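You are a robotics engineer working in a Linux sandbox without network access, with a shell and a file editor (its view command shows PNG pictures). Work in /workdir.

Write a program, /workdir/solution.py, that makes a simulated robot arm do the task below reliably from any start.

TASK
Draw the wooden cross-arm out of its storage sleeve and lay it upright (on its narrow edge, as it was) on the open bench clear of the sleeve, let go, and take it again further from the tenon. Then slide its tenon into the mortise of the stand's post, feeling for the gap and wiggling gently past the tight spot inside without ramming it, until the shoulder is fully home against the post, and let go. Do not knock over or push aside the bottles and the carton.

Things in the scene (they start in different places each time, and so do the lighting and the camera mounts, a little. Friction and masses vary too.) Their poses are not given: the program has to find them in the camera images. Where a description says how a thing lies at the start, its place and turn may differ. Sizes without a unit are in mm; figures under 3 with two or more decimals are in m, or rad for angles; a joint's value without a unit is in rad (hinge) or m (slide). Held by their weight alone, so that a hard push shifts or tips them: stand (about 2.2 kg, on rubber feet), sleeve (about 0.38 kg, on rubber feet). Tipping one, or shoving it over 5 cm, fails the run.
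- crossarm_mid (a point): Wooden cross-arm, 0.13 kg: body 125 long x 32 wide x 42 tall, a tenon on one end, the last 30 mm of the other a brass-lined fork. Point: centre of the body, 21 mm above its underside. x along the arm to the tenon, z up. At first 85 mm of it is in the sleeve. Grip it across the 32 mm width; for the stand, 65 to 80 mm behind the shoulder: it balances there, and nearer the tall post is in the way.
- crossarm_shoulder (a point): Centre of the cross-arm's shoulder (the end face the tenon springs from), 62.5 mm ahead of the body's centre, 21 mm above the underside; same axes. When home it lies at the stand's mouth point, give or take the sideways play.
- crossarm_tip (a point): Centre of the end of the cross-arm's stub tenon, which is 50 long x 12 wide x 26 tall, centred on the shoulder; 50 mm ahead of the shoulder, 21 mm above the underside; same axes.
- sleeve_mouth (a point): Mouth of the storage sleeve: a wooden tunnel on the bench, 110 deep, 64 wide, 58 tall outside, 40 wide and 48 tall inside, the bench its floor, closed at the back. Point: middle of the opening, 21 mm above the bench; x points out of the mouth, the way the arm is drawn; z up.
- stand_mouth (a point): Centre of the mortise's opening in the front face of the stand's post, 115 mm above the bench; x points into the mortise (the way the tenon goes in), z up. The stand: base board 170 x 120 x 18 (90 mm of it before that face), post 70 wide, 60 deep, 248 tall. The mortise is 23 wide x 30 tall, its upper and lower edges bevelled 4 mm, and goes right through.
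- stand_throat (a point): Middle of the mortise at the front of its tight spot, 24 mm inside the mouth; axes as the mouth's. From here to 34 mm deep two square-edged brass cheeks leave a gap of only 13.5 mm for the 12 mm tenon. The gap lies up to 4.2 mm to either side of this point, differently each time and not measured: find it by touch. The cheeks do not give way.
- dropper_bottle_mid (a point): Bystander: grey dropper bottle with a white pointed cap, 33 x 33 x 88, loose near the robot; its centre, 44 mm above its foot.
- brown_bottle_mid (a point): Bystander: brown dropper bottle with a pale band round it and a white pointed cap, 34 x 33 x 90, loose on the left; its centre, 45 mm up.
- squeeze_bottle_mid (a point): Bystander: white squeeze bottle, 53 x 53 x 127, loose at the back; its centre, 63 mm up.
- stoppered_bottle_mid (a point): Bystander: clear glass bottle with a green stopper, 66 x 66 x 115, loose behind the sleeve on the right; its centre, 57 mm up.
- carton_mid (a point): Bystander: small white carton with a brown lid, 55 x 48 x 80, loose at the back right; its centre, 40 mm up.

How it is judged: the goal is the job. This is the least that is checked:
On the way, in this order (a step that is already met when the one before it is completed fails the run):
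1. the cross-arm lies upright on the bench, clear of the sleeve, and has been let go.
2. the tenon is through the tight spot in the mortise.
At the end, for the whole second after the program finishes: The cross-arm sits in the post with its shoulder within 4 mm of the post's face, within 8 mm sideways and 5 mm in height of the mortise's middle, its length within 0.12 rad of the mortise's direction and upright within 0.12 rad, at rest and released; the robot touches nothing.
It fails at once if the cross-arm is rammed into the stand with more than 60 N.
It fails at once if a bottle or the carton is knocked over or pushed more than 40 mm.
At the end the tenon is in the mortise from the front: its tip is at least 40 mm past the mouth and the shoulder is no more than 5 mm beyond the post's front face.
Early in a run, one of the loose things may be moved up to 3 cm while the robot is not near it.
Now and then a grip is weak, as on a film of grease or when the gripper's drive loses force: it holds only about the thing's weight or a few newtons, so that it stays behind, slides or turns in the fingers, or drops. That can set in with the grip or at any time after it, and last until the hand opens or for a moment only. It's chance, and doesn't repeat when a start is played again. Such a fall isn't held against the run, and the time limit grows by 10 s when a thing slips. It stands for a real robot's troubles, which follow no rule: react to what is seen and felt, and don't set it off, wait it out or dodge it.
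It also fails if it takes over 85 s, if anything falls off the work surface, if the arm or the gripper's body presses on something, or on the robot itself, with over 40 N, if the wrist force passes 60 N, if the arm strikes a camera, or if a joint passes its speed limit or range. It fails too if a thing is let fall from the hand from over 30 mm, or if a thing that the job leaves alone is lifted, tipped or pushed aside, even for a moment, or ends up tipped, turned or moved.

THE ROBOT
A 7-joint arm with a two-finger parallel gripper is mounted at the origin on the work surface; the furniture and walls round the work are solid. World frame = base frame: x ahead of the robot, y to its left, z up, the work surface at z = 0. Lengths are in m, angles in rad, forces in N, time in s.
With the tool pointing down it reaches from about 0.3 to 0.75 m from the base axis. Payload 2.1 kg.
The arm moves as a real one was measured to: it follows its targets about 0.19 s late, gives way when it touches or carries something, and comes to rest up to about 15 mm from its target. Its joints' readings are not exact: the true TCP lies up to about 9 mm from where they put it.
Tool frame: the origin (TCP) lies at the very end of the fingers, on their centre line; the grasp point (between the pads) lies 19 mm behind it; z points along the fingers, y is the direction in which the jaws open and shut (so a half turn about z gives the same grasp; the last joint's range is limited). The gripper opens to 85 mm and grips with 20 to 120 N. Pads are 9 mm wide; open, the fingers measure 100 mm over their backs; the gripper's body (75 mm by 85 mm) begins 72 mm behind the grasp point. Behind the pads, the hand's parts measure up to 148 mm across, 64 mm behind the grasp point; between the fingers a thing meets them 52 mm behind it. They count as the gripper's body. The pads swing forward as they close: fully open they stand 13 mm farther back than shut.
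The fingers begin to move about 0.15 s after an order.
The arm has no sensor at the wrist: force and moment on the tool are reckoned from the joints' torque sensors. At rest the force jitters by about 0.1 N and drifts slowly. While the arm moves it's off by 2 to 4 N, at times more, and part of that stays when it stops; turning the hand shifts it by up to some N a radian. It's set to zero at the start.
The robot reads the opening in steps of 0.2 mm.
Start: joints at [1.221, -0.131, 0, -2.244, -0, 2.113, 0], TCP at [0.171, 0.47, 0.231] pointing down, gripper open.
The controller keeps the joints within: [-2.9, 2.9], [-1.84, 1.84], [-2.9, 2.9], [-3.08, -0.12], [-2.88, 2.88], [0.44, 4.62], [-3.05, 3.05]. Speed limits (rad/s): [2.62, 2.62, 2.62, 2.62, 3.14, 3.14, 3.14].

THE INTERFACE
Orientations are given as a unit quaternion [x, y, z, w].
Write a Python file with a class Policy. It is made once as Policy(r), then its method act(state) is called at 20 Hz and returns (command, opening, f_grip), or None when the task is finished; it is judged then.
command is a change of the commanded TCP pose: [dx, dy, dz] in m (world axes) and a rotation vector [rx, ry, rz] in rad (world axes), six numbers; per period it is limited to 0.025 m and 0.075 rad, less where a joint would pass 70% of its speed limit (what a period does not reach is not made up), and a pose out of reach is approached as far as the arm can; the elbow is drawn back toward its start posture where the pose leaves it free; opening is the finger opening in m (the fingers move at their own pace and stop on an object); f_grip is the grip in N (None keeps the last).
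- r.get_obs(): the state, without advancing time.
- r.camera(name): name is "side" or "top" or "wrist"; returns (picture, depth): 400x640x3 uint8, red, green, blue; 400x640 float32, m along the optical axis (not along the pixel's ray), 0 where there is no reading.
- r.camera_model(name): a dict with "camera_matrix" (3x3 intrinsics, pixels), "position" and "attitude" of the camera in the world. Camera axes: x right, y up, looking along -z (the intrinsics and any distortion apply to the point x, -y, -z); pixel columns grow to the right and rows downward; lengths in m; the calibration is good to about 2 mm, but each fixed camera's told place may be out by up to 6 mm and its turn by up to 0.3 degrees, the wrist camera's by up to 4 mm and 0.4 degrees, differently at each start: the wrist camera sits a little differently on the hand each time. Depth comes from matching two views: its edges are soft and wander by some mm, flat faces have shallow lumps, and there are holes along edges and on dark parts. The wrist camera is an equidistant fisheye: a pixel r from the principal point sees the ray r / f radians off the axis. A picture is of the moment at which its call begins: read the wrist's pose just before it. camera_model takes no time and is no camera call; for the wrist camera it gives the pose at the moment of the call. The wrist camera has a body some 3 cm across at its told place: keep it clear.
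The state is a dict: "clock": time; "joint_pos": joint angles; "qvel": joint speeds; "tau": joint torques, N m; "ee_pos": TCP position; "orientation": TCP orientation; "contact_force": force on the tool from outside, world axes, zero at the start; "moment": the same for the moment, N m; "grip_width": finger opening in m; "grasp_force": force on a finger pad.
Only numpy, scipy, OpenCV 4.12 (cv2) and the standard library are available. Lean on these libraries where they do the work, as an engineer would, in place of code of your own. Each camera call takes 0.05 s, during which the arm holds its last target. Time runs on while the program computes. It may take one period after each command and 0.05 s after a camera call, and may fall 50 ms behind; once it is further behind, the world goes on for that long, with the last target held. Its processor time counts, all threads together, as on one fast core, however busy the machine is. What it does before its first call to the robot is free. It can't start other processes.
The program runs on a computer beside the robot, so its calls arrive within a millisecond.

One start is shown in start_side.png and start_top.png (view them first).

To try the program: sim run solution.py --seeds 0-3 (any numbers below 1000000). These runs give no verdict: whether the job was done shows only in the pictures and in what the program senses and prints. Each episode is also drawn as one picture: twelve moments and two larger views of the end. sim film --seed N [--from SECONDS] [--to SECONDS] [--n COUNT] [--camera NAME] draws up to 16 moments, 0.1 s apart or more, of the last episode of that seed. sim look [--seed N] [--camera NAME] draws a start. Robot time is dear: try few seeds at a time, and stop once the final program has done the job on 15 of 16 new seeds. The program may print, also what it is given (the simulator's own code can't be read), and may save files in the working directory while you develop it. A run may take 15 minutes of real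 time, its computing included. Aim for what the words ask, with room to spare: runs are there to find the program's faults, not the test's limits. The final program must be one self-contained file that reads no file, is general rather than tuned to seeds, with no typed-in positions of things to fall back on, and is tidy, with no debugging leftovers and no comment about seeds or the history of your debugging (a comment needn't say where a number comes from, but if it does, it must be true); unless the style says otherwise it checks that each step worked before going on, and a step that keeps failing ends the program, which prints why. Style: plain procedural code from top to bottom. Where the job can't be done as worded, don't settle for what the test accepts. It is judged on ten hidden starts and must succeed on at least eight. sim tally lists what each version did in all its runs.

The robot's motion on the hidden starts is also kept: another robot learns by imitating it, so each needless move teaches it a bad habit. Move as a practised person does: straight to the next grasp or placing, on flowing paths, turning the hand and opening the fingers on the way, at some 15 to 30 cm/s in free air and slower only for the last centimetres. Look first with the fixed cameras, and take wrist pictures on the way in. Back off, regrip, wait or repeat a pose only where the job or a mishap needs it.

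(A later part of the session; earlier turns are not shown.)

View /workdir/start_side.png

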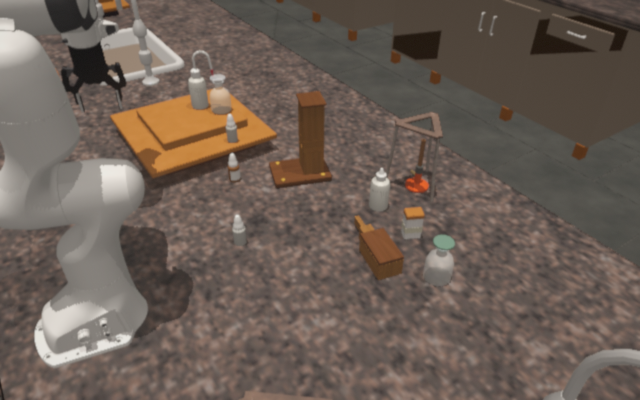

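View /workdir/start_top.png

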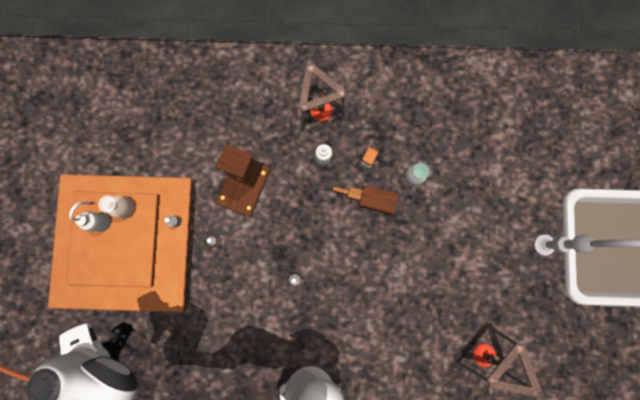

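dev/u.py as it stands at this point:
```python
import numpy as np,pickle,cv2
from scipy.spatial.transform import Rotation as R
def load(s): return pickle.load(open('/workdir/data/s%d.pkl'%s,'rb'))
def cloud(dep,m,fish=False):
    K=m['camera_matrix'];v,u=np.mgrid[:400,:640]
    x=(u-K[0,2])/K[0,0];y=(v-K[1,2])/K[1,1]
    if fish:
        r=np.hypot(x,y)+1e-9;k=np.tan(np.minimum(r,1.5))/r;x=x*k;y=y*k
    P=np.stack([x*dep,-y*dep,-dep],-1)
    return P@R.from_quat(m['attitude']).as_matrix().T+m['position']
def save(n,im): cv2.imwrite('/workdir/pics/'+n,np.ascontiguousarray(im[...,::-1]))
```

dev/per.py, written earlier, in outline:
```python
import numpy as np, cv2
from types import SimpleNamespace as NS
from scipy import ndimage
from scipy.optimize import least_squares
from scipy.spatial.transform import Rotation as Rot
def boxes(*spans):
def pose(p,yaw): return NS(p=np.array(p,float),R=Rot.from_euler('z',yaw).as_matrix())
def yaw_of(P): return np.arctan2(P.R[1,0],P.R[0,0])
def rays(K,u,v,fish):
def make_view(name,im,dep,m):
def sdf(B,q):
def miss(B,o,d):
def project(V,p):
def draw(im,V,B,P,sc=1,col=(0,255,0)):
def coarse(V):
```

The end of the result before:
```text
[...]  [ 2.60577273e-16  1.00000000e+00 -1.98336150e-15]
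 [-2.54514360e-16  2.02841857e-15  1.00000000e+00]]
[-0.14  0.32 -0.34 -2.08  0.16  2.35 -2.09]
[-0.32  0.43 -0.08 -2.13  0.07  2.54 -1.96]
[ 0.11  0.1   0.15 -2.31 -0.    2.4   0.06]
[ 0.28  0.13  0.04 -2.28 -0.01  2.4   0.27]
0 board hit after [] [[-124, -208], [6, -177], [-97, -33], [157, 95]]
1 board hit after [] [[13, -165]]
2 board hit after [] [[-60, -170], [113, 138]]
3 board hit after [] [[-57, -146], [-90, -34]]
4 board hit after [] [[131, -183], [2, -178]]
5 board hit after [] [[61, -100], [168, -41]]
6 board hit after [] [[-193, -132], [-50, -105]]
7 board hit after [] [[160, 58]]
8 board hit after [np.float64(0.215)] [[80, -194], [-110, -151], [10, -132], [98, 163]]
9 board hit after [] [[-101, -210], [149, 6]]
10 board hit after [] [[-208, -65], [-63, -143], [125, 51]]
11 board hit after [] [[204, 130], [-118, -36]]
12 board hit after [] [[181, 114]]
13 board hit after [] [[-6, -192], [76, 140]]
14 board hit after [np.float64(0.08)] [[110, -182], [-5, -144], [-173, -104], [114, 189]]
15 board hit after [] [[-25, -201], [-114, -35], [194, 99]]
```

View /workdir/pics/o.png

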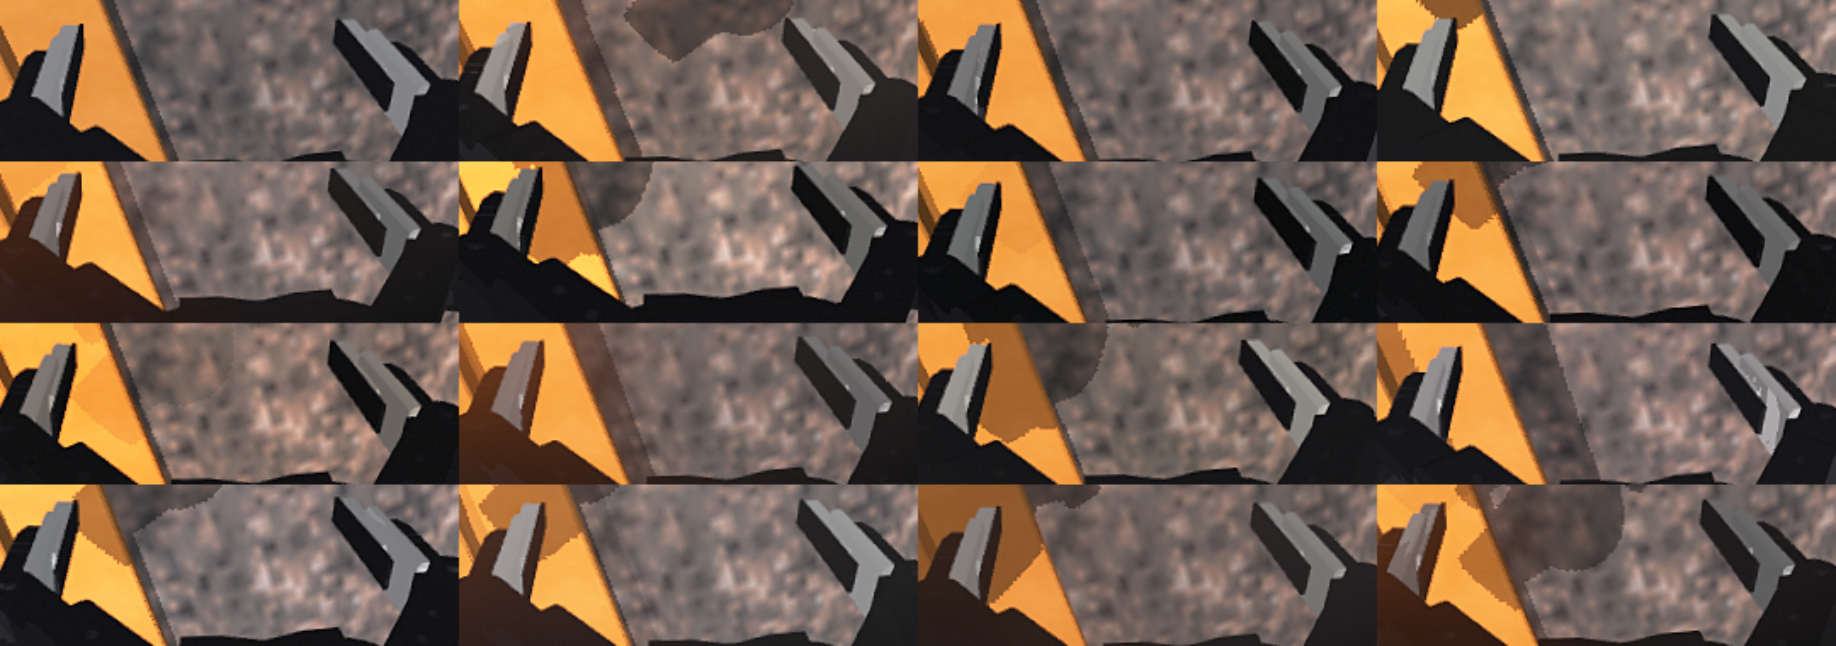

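```bash
cd /workdir/dev; cat > a4.py <<'E'
from u import *
from per import *
log,pics,(st,a)=pickle.load(open('../data/sv.pkl','rb'))
np.set_printoptions(linewidth=250,suppress=True)
tag,o,m,(im,dep)=pics[28];V=make_view('wrist',im,dep,m)
print((V.pts[150,325:352,2]*1e3*(dep[150,325:352]>0)).round(),V.wood[150,325:352])
print((V.pts[115:140,345,2]*1e3*(dep[115:140,345]>0)).round(),V.wood[115:140,345])
tag,o,m,(im,dep)=pics[14];V=make_view('wrist',im,dep,m)
print((V.pts[150,325:352,2]*1e3*(dep[150,325:352]>0)).round(),V.wood[150,325:352])
rows=[]
for i,(r0,c0) in ((2,(160,0)),(3,(240,0)),(28,(190,250)),(16,(0,270))):
    tag,o,m,(im,dep)=pics[i];V=make_view('wrist',im,dep,m)
    z=np.clip((V.pts[...,2]+.01)/.27,0,1);c=cv2.applyColorMap((z*255).astype('u1'),cv2.COLORMAP_TURBO)[...,::-1].copy();c[dep==0]=0
    w=np.dstack([V.wood*255]*3)
    rows.append(np.hstack([x[r0:r0+160,c0:c0+200] for x in(im,c,w)]))
save('o.png',cv2.resize(np.vstack(rows),None,fx=3,fy=3,interpolation=0))
E
python3 a4.py
```

View /workdir/pics/o.png

```text
[  0.   1.   1.   1.  -0.   4.   0.   0.   0. 107. 116. 120. 124. 128. 130. 130. 128. 128. 129. 129. 131. 130. 130. 129. 128. 129. 129.] [0 0 0 0 0 0 0 0 0 1 1 1 1 1 1 1 1 1 1 1 1 1 1 1 1 1 1]
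[  1.   0.   0.   1.   1.   2.   1.   2.   2.   2.   5.   0.   0.   0. 123. 129. 129. 128. 130. 130. 129. 129. 130. 128. 127.] [0 0 0 0 0 0 0 0 0 0 0 1 1 1 1 1 1 1 1 1 1 1 1 1 1]
[ 1.  3.  3.  2.  2.  2.  2.  3.  2.  3.  6.  8. 16. 26. 34. 40. 43. 44. 45. 45. 44. 45. 45. 44. 45. 43. 46.] [0 0 0 0 0 0 0 0 0 0 0 1 1 1 1 1 1 1 1 1 1 1 1 1 1 1 1]
```

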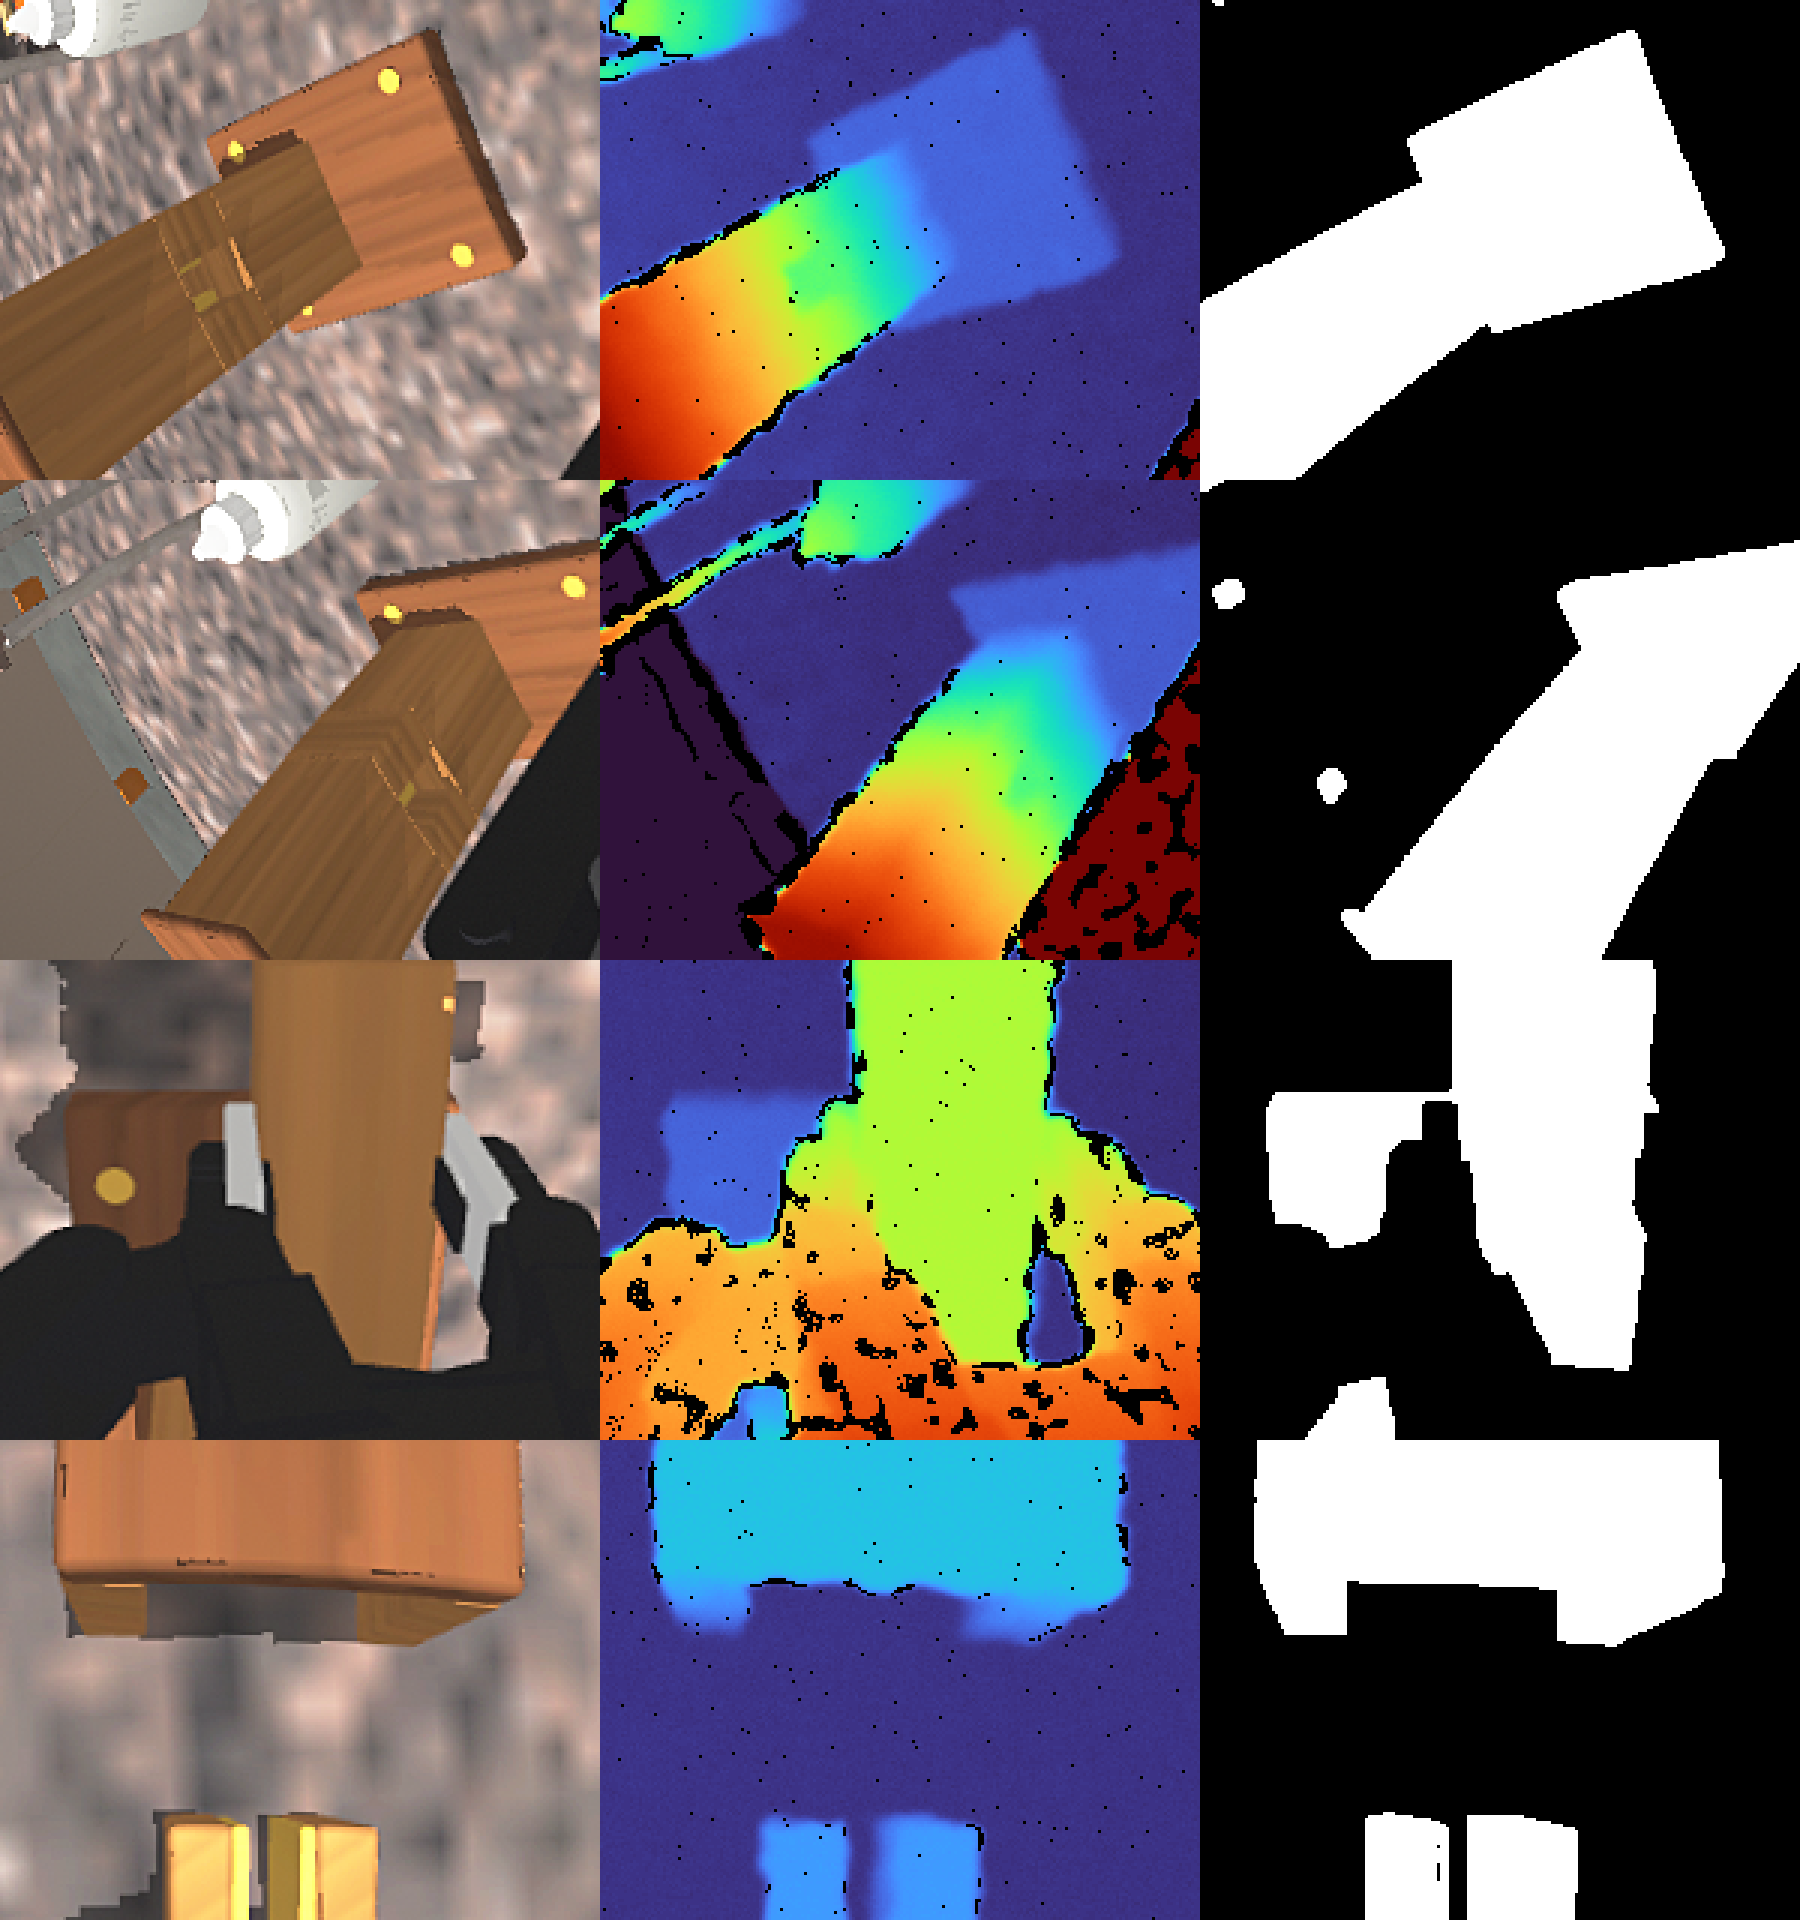

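```bash
cd /workdir/dev; cat > p1.py <<'E'
"""Draw the cross-arm from its sleeve, lay it down, take it again and slide it into the stand.

Poses are 4x4 matrices, or 6-vectors (x, y, z, roll, pitch, yaw) where they are interpolated.
The hand frame has its origin at the TCP, x as the tool's and z up when the fingers point down.
The steps are generators that yield one robot command per period; job() runs them in order.
"""
from itertools import product
from types import SimpleNamespace

import cv2
import numpy as np
from numpy.linalg import inv, norm
from scipy import ndimage
from scipy.interpolate import BSpline
from scipy.optimize import least_squares
from scipy.spatial.transform import Rotation

cv2.setNumThreads(1)


def boxes(*spans):
    """Centres and half sizes (m) of boxes given as (x0, x1, y0, y1, z0, z1) in mm."""
    spans = np.reshape(spans, (-1, 3, 2)) / 1000
    return spans.mean(2), (spans[..., 1] - spans[..., 0]) / 2


# Shapes about the cross-arm's shoulder, the sleeve's mouth and the stand's mouth.
ARM = boxes((-125, 0, -16, 16, -21, 21), (0, 50, -6, 6, -13, 13))
SLEEVE = boxes((-110, 0, -32, 32, 27, 37), (-110, 0, -32, -20, -21, 27), (-110, 0, 20, 32, -21, 27))
STAND = boxes((-90, 80, -60, 60, -115, -97), (0, 60, -35, 35, -97, 125), (-4, 64, -39, 39, 125, 133))
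STOWED = boxes((-40, 0, -16, 16, -21, 21), (0, 50, -6, 6, -13, 13), (-150, -40, -32, 32, -21, 37))
ARM_LENGTH, TENON, STICKS_OUT = 0.125, 0.050, 0.040
ARM_AXIS, MOUTH_HEIGHT, POST_TOP, BOARD_TOP = 0.021, 0.115, 0.248, 0.018
THROAT_START, THROAT_END = 0.024, 0.034

PLANAR, SPATIAL = [0, 1, 5], [0, 1, 2, 3, 4, 5]
TOOL_TO_HAND = Rotation.from_euler("x", np.pi)


class Failure(Exception):
    """The job cannot go on."""


class Setback(Exception):
    """A step did not work and has to be taken up again."""


# ---------------------------------------------------------------- geometry

def matrix(vector):
    vector = np.asarray(vector, float)
    pose = np.zeros(vector.shape[:-1] + (4, 4))
    pose[..., :3, :3] = Rotation.from_euler("xyz", vector[..., 3:]).as_matrix()
    pose[..., :3, 3] = vector[..., :3]
    pose[..., 3, 3] = 1
    return pose


def vector(pose):
    return np.r_[pose[:3, 3], Rotation.from_matrix(pose[:3, :3]).as_euler("xyz")]


def place(x=0.0, y=0.0, z=0.0, roll=0.0, pitch=0.0, yaw=0.0):
    return matrix([x, y, z, roll, pitch, yaw])


def local(pose, points):
    return (points - pose[:3, 3]) @ pose[:3, :3]


def distance(shape, points):
    """Signed distance of points, given in the shape's frame, from its surface."""
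    gap = np.abs(points[..., None, :] - shape[0]) - shape[1]
    return (norm(np.maximum(gap, 0), axis=-1) + np.minimum(gap.max(-1), 0)).min(-1)


def miss(shape, eye, rays):
    """Signed distance by which rays from the eye pass outside the shape's outline."""
    normals = np.cross(rays[:, None], np.eye(3))
    normals /= norm(normals, axis=2, keepdims=True) + 1e-9
    return (np.abs(normals @ (eye - shape[0]).T) - np.abs(normals) @ shape[1].T).max(1).min(1)


def thin(items, count):
    return items[::len(items) // count + 1]


# ---------------------------------------------------------------- seeing

def pixel_rays(intrinsics, fisheye):
    """Each pixel's ray in camera axes, scaled to unit depth."""
    rows, cols = np.mgrid[:400, :640]
    x = (cols - intrinsics[0, 2]) / intrinsics[0, 0]
    y = (rows - intrinsics[1, 2]) / intrinsics[1, 1]
    angle = np.hypot(x, y) + 1e-9
    stretch = np.tan(angle) / angle if fisheye else 1
    return np.dstack([x * stretch, -y * stretch, -np.ones_like(x)]).astype(np.float32)


def levelling(points, eye):
    """The small motion that brings the bench, as seen among the points, onto z = 0."""
    points = points - [eye[0], eye[1], 0]
    points = points[norm(points[:, :2], axis=1) < 0.45]
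    terms = np.c_[points[:, :2], np.ones(len(points))]
    plane = np.zeros(3)
    for band in (0.022, 0.010, 0.004 + 0.004 * eye[2]):
        bench = np.abs(terms @ plane - points[:, 2]) < band
        plane = np.linalg.lstsq(terms[bench], points[bench, 2], rcond=None)[0]
    return place(*eye[:2]) @ place(roll=-plane[1], pitch=plane[0]) @ place(-eye[0], -eye[1], -plane[2])


def outline(wood, rays, points, valid):
    """Rays along the wood's outline against the bench, and the wood's points just inside it."""
    found = []
    for step in np.array([[0, 1], [0, -1], [1, 0], [-1, 0]]):
        beyond = np.roll(wood, -step, (0, 1))
        pixels = np.argwhere((wood & ~beyond)[8:-8, 8:-8]) + 8
        inner, edge, next_to, near, far = (tuple((pixels + k * step).T) for k in (-4, 0, 1, 4, 8))
        good = (wood[inner] & valid[inner] & ~wood[near] & valid[far] & (points[far][:, 2] < 0.012)
                & ~(valid[near] & (points[near][:, 2] > points[inner][:, 2])))
        found.append(np.c_[(rays[edge] + rays[next_to]) / 2, points[inner]][good])
    found = np.vstack(found).astype(float)
    return found[:, :3], found[:, 3:]


def make_view(picture, depth, model, camera_rays):
    """Turn a picture into levelled world points, the wood's surface and the wood's outline."""
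    turn, eye = Rotation.from_quat(model["attitude"]).as_matrix(), model["position"]
    sample = (camera_rays[::8, ::8] * depth[::8, ::8, None])[depth[::8, ::8] > 0]
    level = levelling(sample @ turn.T + eye, eye)
    eye = level[:3, :3] @ eye + level[:3, 3]
    rays = cv2.transform(camera_rays, level[:3, :3] @ turn)
    points = rays * depth[..., None] + eye.astype(np.float32)
    valid = depth > 0
    red, blue = picture[..., 0].astype(np.float32), picture[..., 2].astype(np.float32)
    wood = (red - blue > 0.27 * (red + blue + 10)).astype(np.uint8)
    wood = cv2.morphologyEx(wood, cv2.MORPH_OPEN, np.ones((3, 3), np.uint8))
    core = (cv2.erode(wood, np.ones((9, 9), np.uint8)) > 0) & valid
    edge_rays, edge_points = outline(wood > 0, rays, points, valid)
    return SimpleNamespace(level=level, eye=eye, rays=rays, points=points, valid=valid, wood=wood > 0,
                           surface=points[::3, ::3][core[::3, ::3]].astype(float),
                           edge_rays=edge_rays, edge_points=edge_points,
                           noise=0.0005 + 0.002 * eye[2] ** 2)


def belonging(points, shape, pose, others, reach):
    """Indices of the points within reach of a shape and no nearer to any of the others."""
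    index = np.flatnonzero(norm(points - pose[:3, 3], axis=1) < 0.18 + reach)
    gap = distance(shape, local(pose, points[index]))
    index, gap = index[gap < reach], gap[gap < reach]
    for other_shape, other_pose in others:
        mine = gap < distance(other_shape, local(other_pose, points[index]))
        index, gap = index[mine], gap[mine]
    return index


def fit(view, shape, pose, free, reach, others=(), trust=(0.02, 0.1)):
    """Fit a shape to the wood's outline and surface, starting at a pose up to reach away.

    trust is how far (m, rad) the starting pose is believed where the picture says little.
    Returns the pose, or None if too little of the shape is seen or it does not match.
    """
    start = pose
    spread = np.repeat(trust, 3)[free]
    change = np.zeros(6)

    def moved(values):
        change[free] = values
        step = np.eye(4)
        step[:3, :3], step[:3, 3] = cv2.Rodrigues(change[3:])[0], change[:3]
        return start @ step

    def misfit(values):
        at = moved(values)
        return np.r_[miss(shape, local(at, view.eye), rays @ at[:3, :3]),
                     0.5 * distance(shape, local(at, surface)), 3 * view.noise * values / spread] / view.noise

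    for gate, scale in ((reach, 0.2 * reach / view.noise), (0.004, 1.0)):
        slack = gate + 4 * view.noise
        surface = view.surface[thin(belonging(view.surface, shape, pose, others, slack), 100)]
        rays = view.edge_rays[thin(belonging(view.edge_points, shape, pose, others, slack + 0.006), 140)]
        if len(rays) < 15:
            return None
        result = least_squares(misfit, change[free], loss="cauchy", f_scale=scale, x_scale=spread,
                               ftol=3e-3, max_nfev=10)
        pose = moved(result.x)
    matched = np.abs(result.fun[:-len(free)]) < 2
    return pose if min(matched[:len(rays)].mean(), matched.mean()) > 0.55 else None


def on_plane(view, pixels, height):
    """Where the rays of the chosen pixels meet a level plane."""
    rays = view.rays[pixels]
    return (view.eye + rays * ((height - view.eye[2]) / rays[:, 2:]))[:, :2]


def within_reach(view):
    x, y = view.points[..., 0], view.points[..., 1]
    return view.valid & (x > 0.2) & (np.hypot(x, y) < 0.9)


def find_stand(view):
    """The stand in the top view: the post's top gives its place, the board its direction."""
    wood, height = view.wood & within_reach(view), view.points[..., 2]
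    labels, count = ndimage.label(wood & (np.abs(height - POST_TOP) < 0.02))
    if not count:
        return None
    post = on_plane(view, labels == np.bincount(labels.ravel())[1:].argmax() + 1, POST_TOP).mean(0)
    board = on_plane(view, wood & (np.abs(height - BOARD_TOP) < 0.012), BOARD_TOP)
    board = board[norm(board - post, axis=1) < 0.14]
    if len(board) < 100:
        return None
    yaws = np.radians(cv2.minAreaRect(board.astype(np.float32))[2]) + np.arange(4) * np.pi / 2
    yaw = yaws[np.argmax(np.c_[np.cos(yaws), np.sin(yaws)] @ (post - board.mean(0)))]
    return fit(view, STAND, place(*post, MOUTH_HEIGHT, yaw=yaw) @ place(-0.03), PLANAR, 0.02)


def find_stowed(view):
    """The cross-arm in its sleeve in the top view: a low wooden bar that tapers to the tenon."""
    labels, _ = ndimage.label(view.wood)
    labels[~within_reach(view)] = 0
    for label in np.flatnonzero(np.bincount(labels.ravel())[1:] > 300) + 1:
        pixels = labels == label
        points = on_plane(view, pixels, 0.05)
        centre = points.mean(0)
        axis = np.linalg.svd(points - centre, full_matrices=False)[2][0]
        axis *= np.sign(np.mean(((points - centre) @ axis) ** 3))
        along = (points - centre) @ axis
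        if abs(np.ptp(along) - 0.2) < 0.035 and abs(np.median(view.points[pixels][:, 2]) - 0.055) < 0.015:
            shoulder = centre + axis * (along.max() - TENON)
            pose = fit(view, STOWED, place(*shoulder, ARM_AXIS, yaw=np.arctan2(axis[1], axis[0])), PLANAR, 0.02)
            if pose is not None:
                return pose
    return None


def find_bystanders(view, known):
    """Everything else on the bench in the top view, as upright cylinders (x, y, radius, height)."""
    height = view.points[..., 2]
    raised = within_reach(view) & (height > 0.025) & (height < 0.15) & (np.abs(view.points[..., 1]) < 0.5)
    wood, _ = ndimage.label(view.wood)
    for shape, pose in known:
        inside = distance(shape, local(pose, view.points[raised])) < 0
        own = wood == np.bincount(wood[raised][inside]).argmax()
        raised &= cv2.dilate(own.astype(np.uint8), np.ones((9, 9), np.uint8)) == 0
    labels, _ = ndimage.label(raised)
    cylinders = []
    for label in np.flatnonzero(np.bincount(labels.ravel())[1:] > 20) + 1:
        points = view.points[labels == label]
        centre, radius = cv2.minEnclosingCircle(np.ascontiguousarray(points[:, :2]))
        if radius < 0.05:
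            cylinders.append([*centre, max(radius, 0.018), max(points[:, 2].max() + 0.005, 0.09)])
        else:
            cells = np.round(points[:, :2] / 0.04)
            for cell in np.unique(cells, axis=0):
                own = points[(cells == cell).all(1)]
                cylinders.append([*own[:, :2].mean(0), 0.022, own[:, 2].max()])
    return np.reshape(cylinders, (-1, 4))
E
cat > t1.py <<'E'
from u import load,save,pickle
from p1 import *
import time,per
np.set_printoptions(linewidth=250,suppress=True,precision=1)
RAY={}
def mk(name,im,dep,m):
    if name not in RAY:RAY[name]=pixel_rays(m['camera_matrix'],name=='wrist')
    V=make_view(im,dep,m,RAY[name]);V.K=m['camera_matrix'];V.fish=name=='wrist';V.R=V.level[:3,:3]@Rotation.from_quat(m['attitude']).as_matrix();return V
def dr(o,V,B,T,sc,col=(0,255,0)): per.draw(o,V,B,SimpleNamespace(p=T[:3,3],R=T[:3,:3]),sc,col)
f=lambda T: None if T is None else vector(T)*1e3
if __name__=='__main__':
  ims=[]
  for s in range(16):
    d=load(s);(im,dep),m=d['top'];t0=time.time();V=mk('top',im,dep,m);t1=time.time();st=find_stand(V);a=find_stowed(V);t2=time.time();b=find_bystanders(V,[(STAND,st),(STOWED,a)]);t3=time.time()
    (im2,dep2),m=d['top2'];V2=mk('top',im2,dep2,m)
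    print(s,f(st),f(find_stand(V2))-f(st),f(a),len(b),np.diff([t0,t1,t2,t3])*1e3)
    o=cv2.resize(im,None,fx=1.5,fy=1.5);dr(o,V,STAND,st,1.5);dr(o,V,STOWED,a,1.5)
    for x,y,r,h in b:
        for z in(0,h):
            an=np.linspace(0,6.3,16);cv2.polylines(o,[(per.project(V,np.c_[x+r*np.cos(an),y+r*np.sin(an),an*0+z])*1.5).astype('i4')],True,(0,255,255) if z else (0,0,255))
    ims.append(o[120:480,220:730])
  save('o.png',np.vstack([np.hstack(ims[i*4:i*4+4]) for i in range(4)]))
  log,pics,_=pickle.load(open('../data/sv.pkl','rb'))
  d=load(3);(im,dep),m=d['top'];V=mk('top',im,dep,m);st=find_stand(V);a=find_stowed(V);print(f(st),f(a))
  sl=a@place(-.04);hold=None
  for i,(tag,o,m,(im,dep)) in enumerate(pics):
    t0=time.time();V=mk('wrist',im,dep,m);t1=time.time()
    H=np.eye(4);H[:3,:3]=(Rotation.from_quat(o['orientation'])*TOOL_TO_HAND).as_matrix();H[:3,3]=o['ee_pos'];H=V.level@H
    if i in(11,12,13,14) or i>17:a=H@hold
    s2=fit(V,STAND,st,PLANAR,.04 if i<5 else .015,[(ARM,a)],trust=(.01,.01) if i>5 else (.02,.1));t2=time.time()
    if s2 is not None:st=s2
    if i in(4,5):
        x=fit(V,STOWED,a,PLANAR,.04)
        print('stowed',f(x))
        if x is not None:a=x;sl=a@place(-.04)
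    a2=fit(V,ARM,a,PLANAR if i<10 else SPATIAL,.06 if i==16 and 0 else .015,[(SLEEVE,sl),(STAND,st)]);t3=time.time()
    if a2 is not None:a=a2
    hold=inv(H)@a
    l2=fit(V,SLEEVE,sl,PLANAR,.015,[(ARM,a)])
    print(i,tag,'st',f(s2),'arm',f(a2),'hold',f(hold),'sl',f(l2),np.diff([t0,t1,t2,t3])*1e3)
E
OMP_NUM_THREADS=1 python3 t1.py
```

View /workdir/pics/o.png

```text
0 [ 687.9  104.   115.     0.     0.  -336.2] [-0.2  0.3  0.   0.   0.   7.6] [ 482.  -128.2   21.     0.     0.  1477.9] 40 [22.7 23.8 25.4]
1 [642.3 207.  115.    0.    0.  312.3] [-0.   0.1  0.   0.   0.  -3.6] [ 474.7 -286.4   21.     0.     0.  1359.3] 42 [ 9.2 23.  21.5]
2 [ 684.7  111.4  115.     0.     0.  -280.1] [-0.2  0.1  0.   0.   0.  -1.8] [ 533.3  -81.2   21.     0.     0.  1392.7] 40 [ 8.6 22.4 20.9]
3 [655.8 177.5 115.    0.    0.   56.1] [-0.5 -0.2  0.   0.   0.   2. ] [ 521.  -254.8   21.     0.     0.  1486. ] 41 [ 6.6 21.5 22.5]
4 [ 647.1  104.3  115.     0.     0.  -290.2] [ 0.3 -0.3  0.   0.   0.  -1.1] [ 492.9 -254.7   21.     0.     0.  1336.5] 41 [ 6.4 22.2 20.2]
5 [ 610.4  112.4  115.     0.     0.  -152.6] [0.7 0.1 0.  0.  0.  1.1] [ 554.9 -259.8   21.     0.     0.  1064. ] 41 [ 6.6 21.  20.7]
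6 [590.3 218.8 115.    0.    0.  -86.2] [ 0.1 -0.1  0.   0.   0.  -4.6] [ 615.5  -80.6   21.     0.     0.  1226. ] 41 [11.1 21.9 36.9]
7 [ 685.   137.7  115.     0.     0.  -194.8] [-0.2 -0.2  0.   0.   0.   3.8] [ 466.4  -67.9   21.     0.     0.  1919. ] 40 [ 9.1 20.1 23.6]
8 [624.6 203.  115.    0.    0.  200.8] [-0.   0.1  0.   0.   0.   1.4] [ 521.6 -134.1   21.     0.     0.  1353.4] 40 [ 6.6 22.5 26.2]
9 [608.3 212.1 115.    0.    0.  196.4] [-0.1  0.1  0.   0.   0.  -2.1] [ 438.4 -173.5   21.     0.     0.  1702.4] 39 [ 9.5 22.1 29.6]
10 [ 648.7   51.4  115.     0.     0.  -241.2] [ 0.3 -0.2  0.   0.   0.   3.6] [ 503.4 -131.1   21.     0.     0.  2048.7] 41 [ 9.4 21.6 23.4]
11 [ 605.7  278.8  115.     0.     0.  -330.5] [0.  0.3 0.  0.  0.  0.1] [ 377.2 -235.1   21.     0.     0.   894. ] 42 [ 9.7 20.3 29.4]
12 [ 589.1  176.   115.     0.     0.  -229.2] [-0.   0.2  0.   0.   0.  -0.4] [ 410.7 -174.9   21.     0.     0.  1158.7] 40 [ 9.7 20.4 32.8]
13 [ 594.5  265.5  115.     0.     0.  -177.8] [0.1 0.1 0.  0.  0.  3.7] [ 466.8  -85.6   21.     0.     0.  1302.2] 40 [ 9.9 23.  26.2]
14 [599.5  85.  115.    0.    0.  259.4] [-0.   0.1  0.   0.   0.  -0.2] [ 580.3 -113.7   21.     0.     0.  1488.1] 40 [ 7.3 25.2 20.7]
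15 [ 628.6  120.5  115.     0.     0.  -309.8] [ 0.1  0.1  0.   0.   0.  -5.2] [ 467.2 -214.7   21.     0.     0.  1294.3] 39 [ 9.2 21.8 27.1]
[655.8 177.5 115.    0.    0.   56.1] [ 521.  -254.8   21.     0.     0.  1486. ]
0 mv st [664.  171.8 115.    0.    0.   35.7] arm None hold [-548.7 -569.6 -204.9  -21.5  -13.1  268.6] sl None [25.5  9.7  0.3]
1 mv st [663.7 172.5 115.    0.    0.   43.3] arm None hold [-488.8 -468.4 -204.4  -23.8  -15.1  237.5] sl None [7.6 7.3 0.3]
2 mv st [663.  173.  115.    0.    0.   45.3] arm None hold [-378.4 -316.6 -198.1  -15.8   -0.3  176.2] sl None [7.1 8.7 0.2]
3 mv st [682.7 165.4 115.    0.    0.   37.3] arm [ 520.5 -259.5   21.     0.     0.  1504.4] hold [-245.  -187.1 -189.9  -12.7   30.   119.8] sl None [ 7.1 10.7  4.7]
stowed [ 517.9 -259.5   21.     0.     0.  1462.3]
4 mv st [682.7 164.3 115.    0.    0.   32.9] arm [ 518.3 -258.7   21.     0.     0.  1476.2] hold [-109.4  -78.7 -194.    -1.6   37.    25. ] sl [ 512.7 -299.8   21.     0.     0.  1479.9] [ 7.   4.9 13.6]
stowed [ 517.  -258.    21.     0.     0.  1466.9]
5 mv st [682.6 167.9 115.    0.    0.   55.6] arm [ 517.3 -257.5   21.     0.     0.  1474.9] hold [  -6.8   -9.5 -193.4   13.1    8.7  -13.4] sl [ 512.1 -297.9   21.     0.     0.  1477.1] [ 6.3  5.3 11.3]
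6 mv st None arm [ 517.4 -257.3   21.     0.     0.  1485.2] hold [   7.    -4.8 -173.8  -12.3    5.6  -13.5] sl [ 512.2 -298.    21.     0.     0.  1476.9] [6.8 0.3 5.5]
7 mv st None arm [ 518.2 -256.2   21.     0.     0.  1482. ] hold [  7.9  -6.8 -89.5 -26.1   4.9 -18.1] sl [ 513.  -296.8   21.     0.     0.  1481.9] [6.6 0.3 7.9]
8 hover st None arm [ 518.3 -256.4   21.     0.     0.  1481. ] hold [  5.3  -3.9 -63.8 -21.3  22.4 -22.2] sl [ 513.3 -296.6   21.     0.     0.  1481.6] [7.  0.3 8. ]
9 at st None arm [ 519.  -255.8   21.     0.     0.  1490.2] hold [  6.4  -4.8  11.9 -18.1  23.  -21.6] sl [ 513.9 -296.2   21.     0.     0.  1483.7] [7.1 0.3 9.3]
10 grip st None arm [ 514.2 -256.    21.5   18.1   -2.6 1535.9] hold [ 6.   1.  12.2  2.8 21.  24. ] sl [ 513.8 -296.2   21.     0.     0.  1485.1] [ 6.8  0.3 14.4]
11 mv st None arm [ 517.3 -250.    21.5   25.8    1.9 1509.7] hold [ 5.6  1.1 12.7  8.7 24.8 -0.5] sl [ 513.9 -296.2   21.     0.     0.  1483.9] [ 6.8  0.3 12.2]
12 mv st None arm [ 524.5 -201.1   21.3   27.1    2.7 1497.2] hold [  4.3   1.1  13.2   7.9  27.5 -10. ] sl [ 514.1 -296.1   21.     0.     0.  1486.3] [ 7.   0.3 13.7]
13 mv st None arm [ 527.4 -146.    21.5   29.7   -2.1 1499.2] hold [  4.9   1.   13.3   7.1  21.7 -11.1] sl None [ 7.2  0.3 14.3]
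14 out st None arm [ 527.1 -136.8   21.2   28.1    1.3 1499.8] hold [  4.8   1.   13.    5.5  24.1 -10.4] sl None [ 6.8  0.3 14.7]
15 open st None arm [ 526.7 -136.8   21.1    9.8   -1.4 1499.2] hold [  4.5   0.3  13.9 -14.4  19.5 -11.1] sl None [ 6.6  0.3 13.9]
16 at2 st None arm [ 526.7 -136.7   21.     8.7    0.5 1499.5] hold [57.1 -3.6  8.1 -0.3 17.8 10.3] sl [ 513.9 -296.4   21.     0.     0.  1486.4] [ 6.9  0.3 11.6]
17 grip2 st None arm [ 522.9 -136.7   21.     9.7    2.8 1495.2] hold [57.3  1.2  7.4  2.2 18.3  3.2] sl [ 514.  -296.4   21.     0.     0.  1483.4] [ 7.2  0.3 14.3]
18 up st None arm [ 530.8 -138.7  113.2   -6.9  -47.7 1498.2] hold [ 57.5   0.8   7.8  -1.5 -29.6  -1.3] sl [ 513.3 -297.6   21.     0.     0.  1480.2] [ 7.2  0.3 14.3]
19 mv st None arm [ 532.5 -130.5  124.    -0.   -52.9 1457.3] hold [ 57.4   0.8   7.7   1.  -29.4  -2.2] sl [ 513.3 -297.8   21.     0.     0.  1484.1] [ 6.9  0.3 11.8]
20 mv st None arm [ 543.7  -62.8  119.2   37.6  -50.7 1185.2] hold [ 57.2   0.9   7.7   4.3 -28.6  -0.9] sl [ 513.8 -298.5   21.     0.     0.  1495. ] [6.5 0.3 9.8]
21 mv st None arm [555.3  29.6 115.2  49.2 -27.  773.5] hold [ 57.3   0.7   7.8   4.7 -29.4  -2.2] sl [ 514.4 -298.9   21.     0.     0.  1501.2] [ 7.2  0.3 10. ]
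22 mv st [683.2 167.1 115.    0.    0.   55.1] arm [558.5 111.5 112.6  39.5  -8.9 364.1] hold [ 57.3   0.6   7.9   5.9 -30.5  -2.7] sl [ 515.6 -299.4   21.     0.     0.  1487.1] [7.1 5.2 9.3]
23 mv st [683.4 166.4 115.    0.    0.   60. ] arm [551.4 159.4 112.4  25.1  -2.6  98.4] hold [ 57.2   0.8   7.8   5.1 -28.6   0.1] sl [ 516.1 -300.5   21.     0.     0.  1503.3] [ 7.3  5.2 10.5]
24 pre st None arm [552.1 166.9 110.9  20.4  -3.7  58.4] hold [ 57.2   1.3   7.8   3.2 -30.2   5.4] sl [ 516.3 -299.3   21.     0.     0.  1470.5] [ 7.   0.4 10.9]
25 in st [682.6 166.4 115.    0.    0.   58.6] arm [567.  167.1 111.3  11.6 -15.5  50.2] hold [ 57.2   1.    7.9   5.7 -29.7   3.4] sl [ 516.2 -299.8   21.     0.     0.  1469.9] [6.8 4.7 9. ]
26 in st [683.4 166.9 115.    0.    0.   50.4] arm [583.9 169.4 111.1  11.7 -26.1  46.5] hold [ 57.3   1.2   7.9   3.6 -30.    5. ] sl None [6.9 5.9 9.1]
27 in st [682.9 167.  115.    0.    0.   50.5] arm [600.3 171.4 110.7  12.4 -34.4  46.1] hold [ 57.3   1.6   7.9   2.9 -30.4   8.3] sl None [7.1 5.9 9. ]
28 in st [683.  166.4 115.    0.    0.   42.1] arm [615.3 172.3 111.    9.2 -37.5  48.5] hold [ 57.3   1.8   8.2   0.3 -33.7  10.6] sl None [6.9 6.4 9.3]
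```

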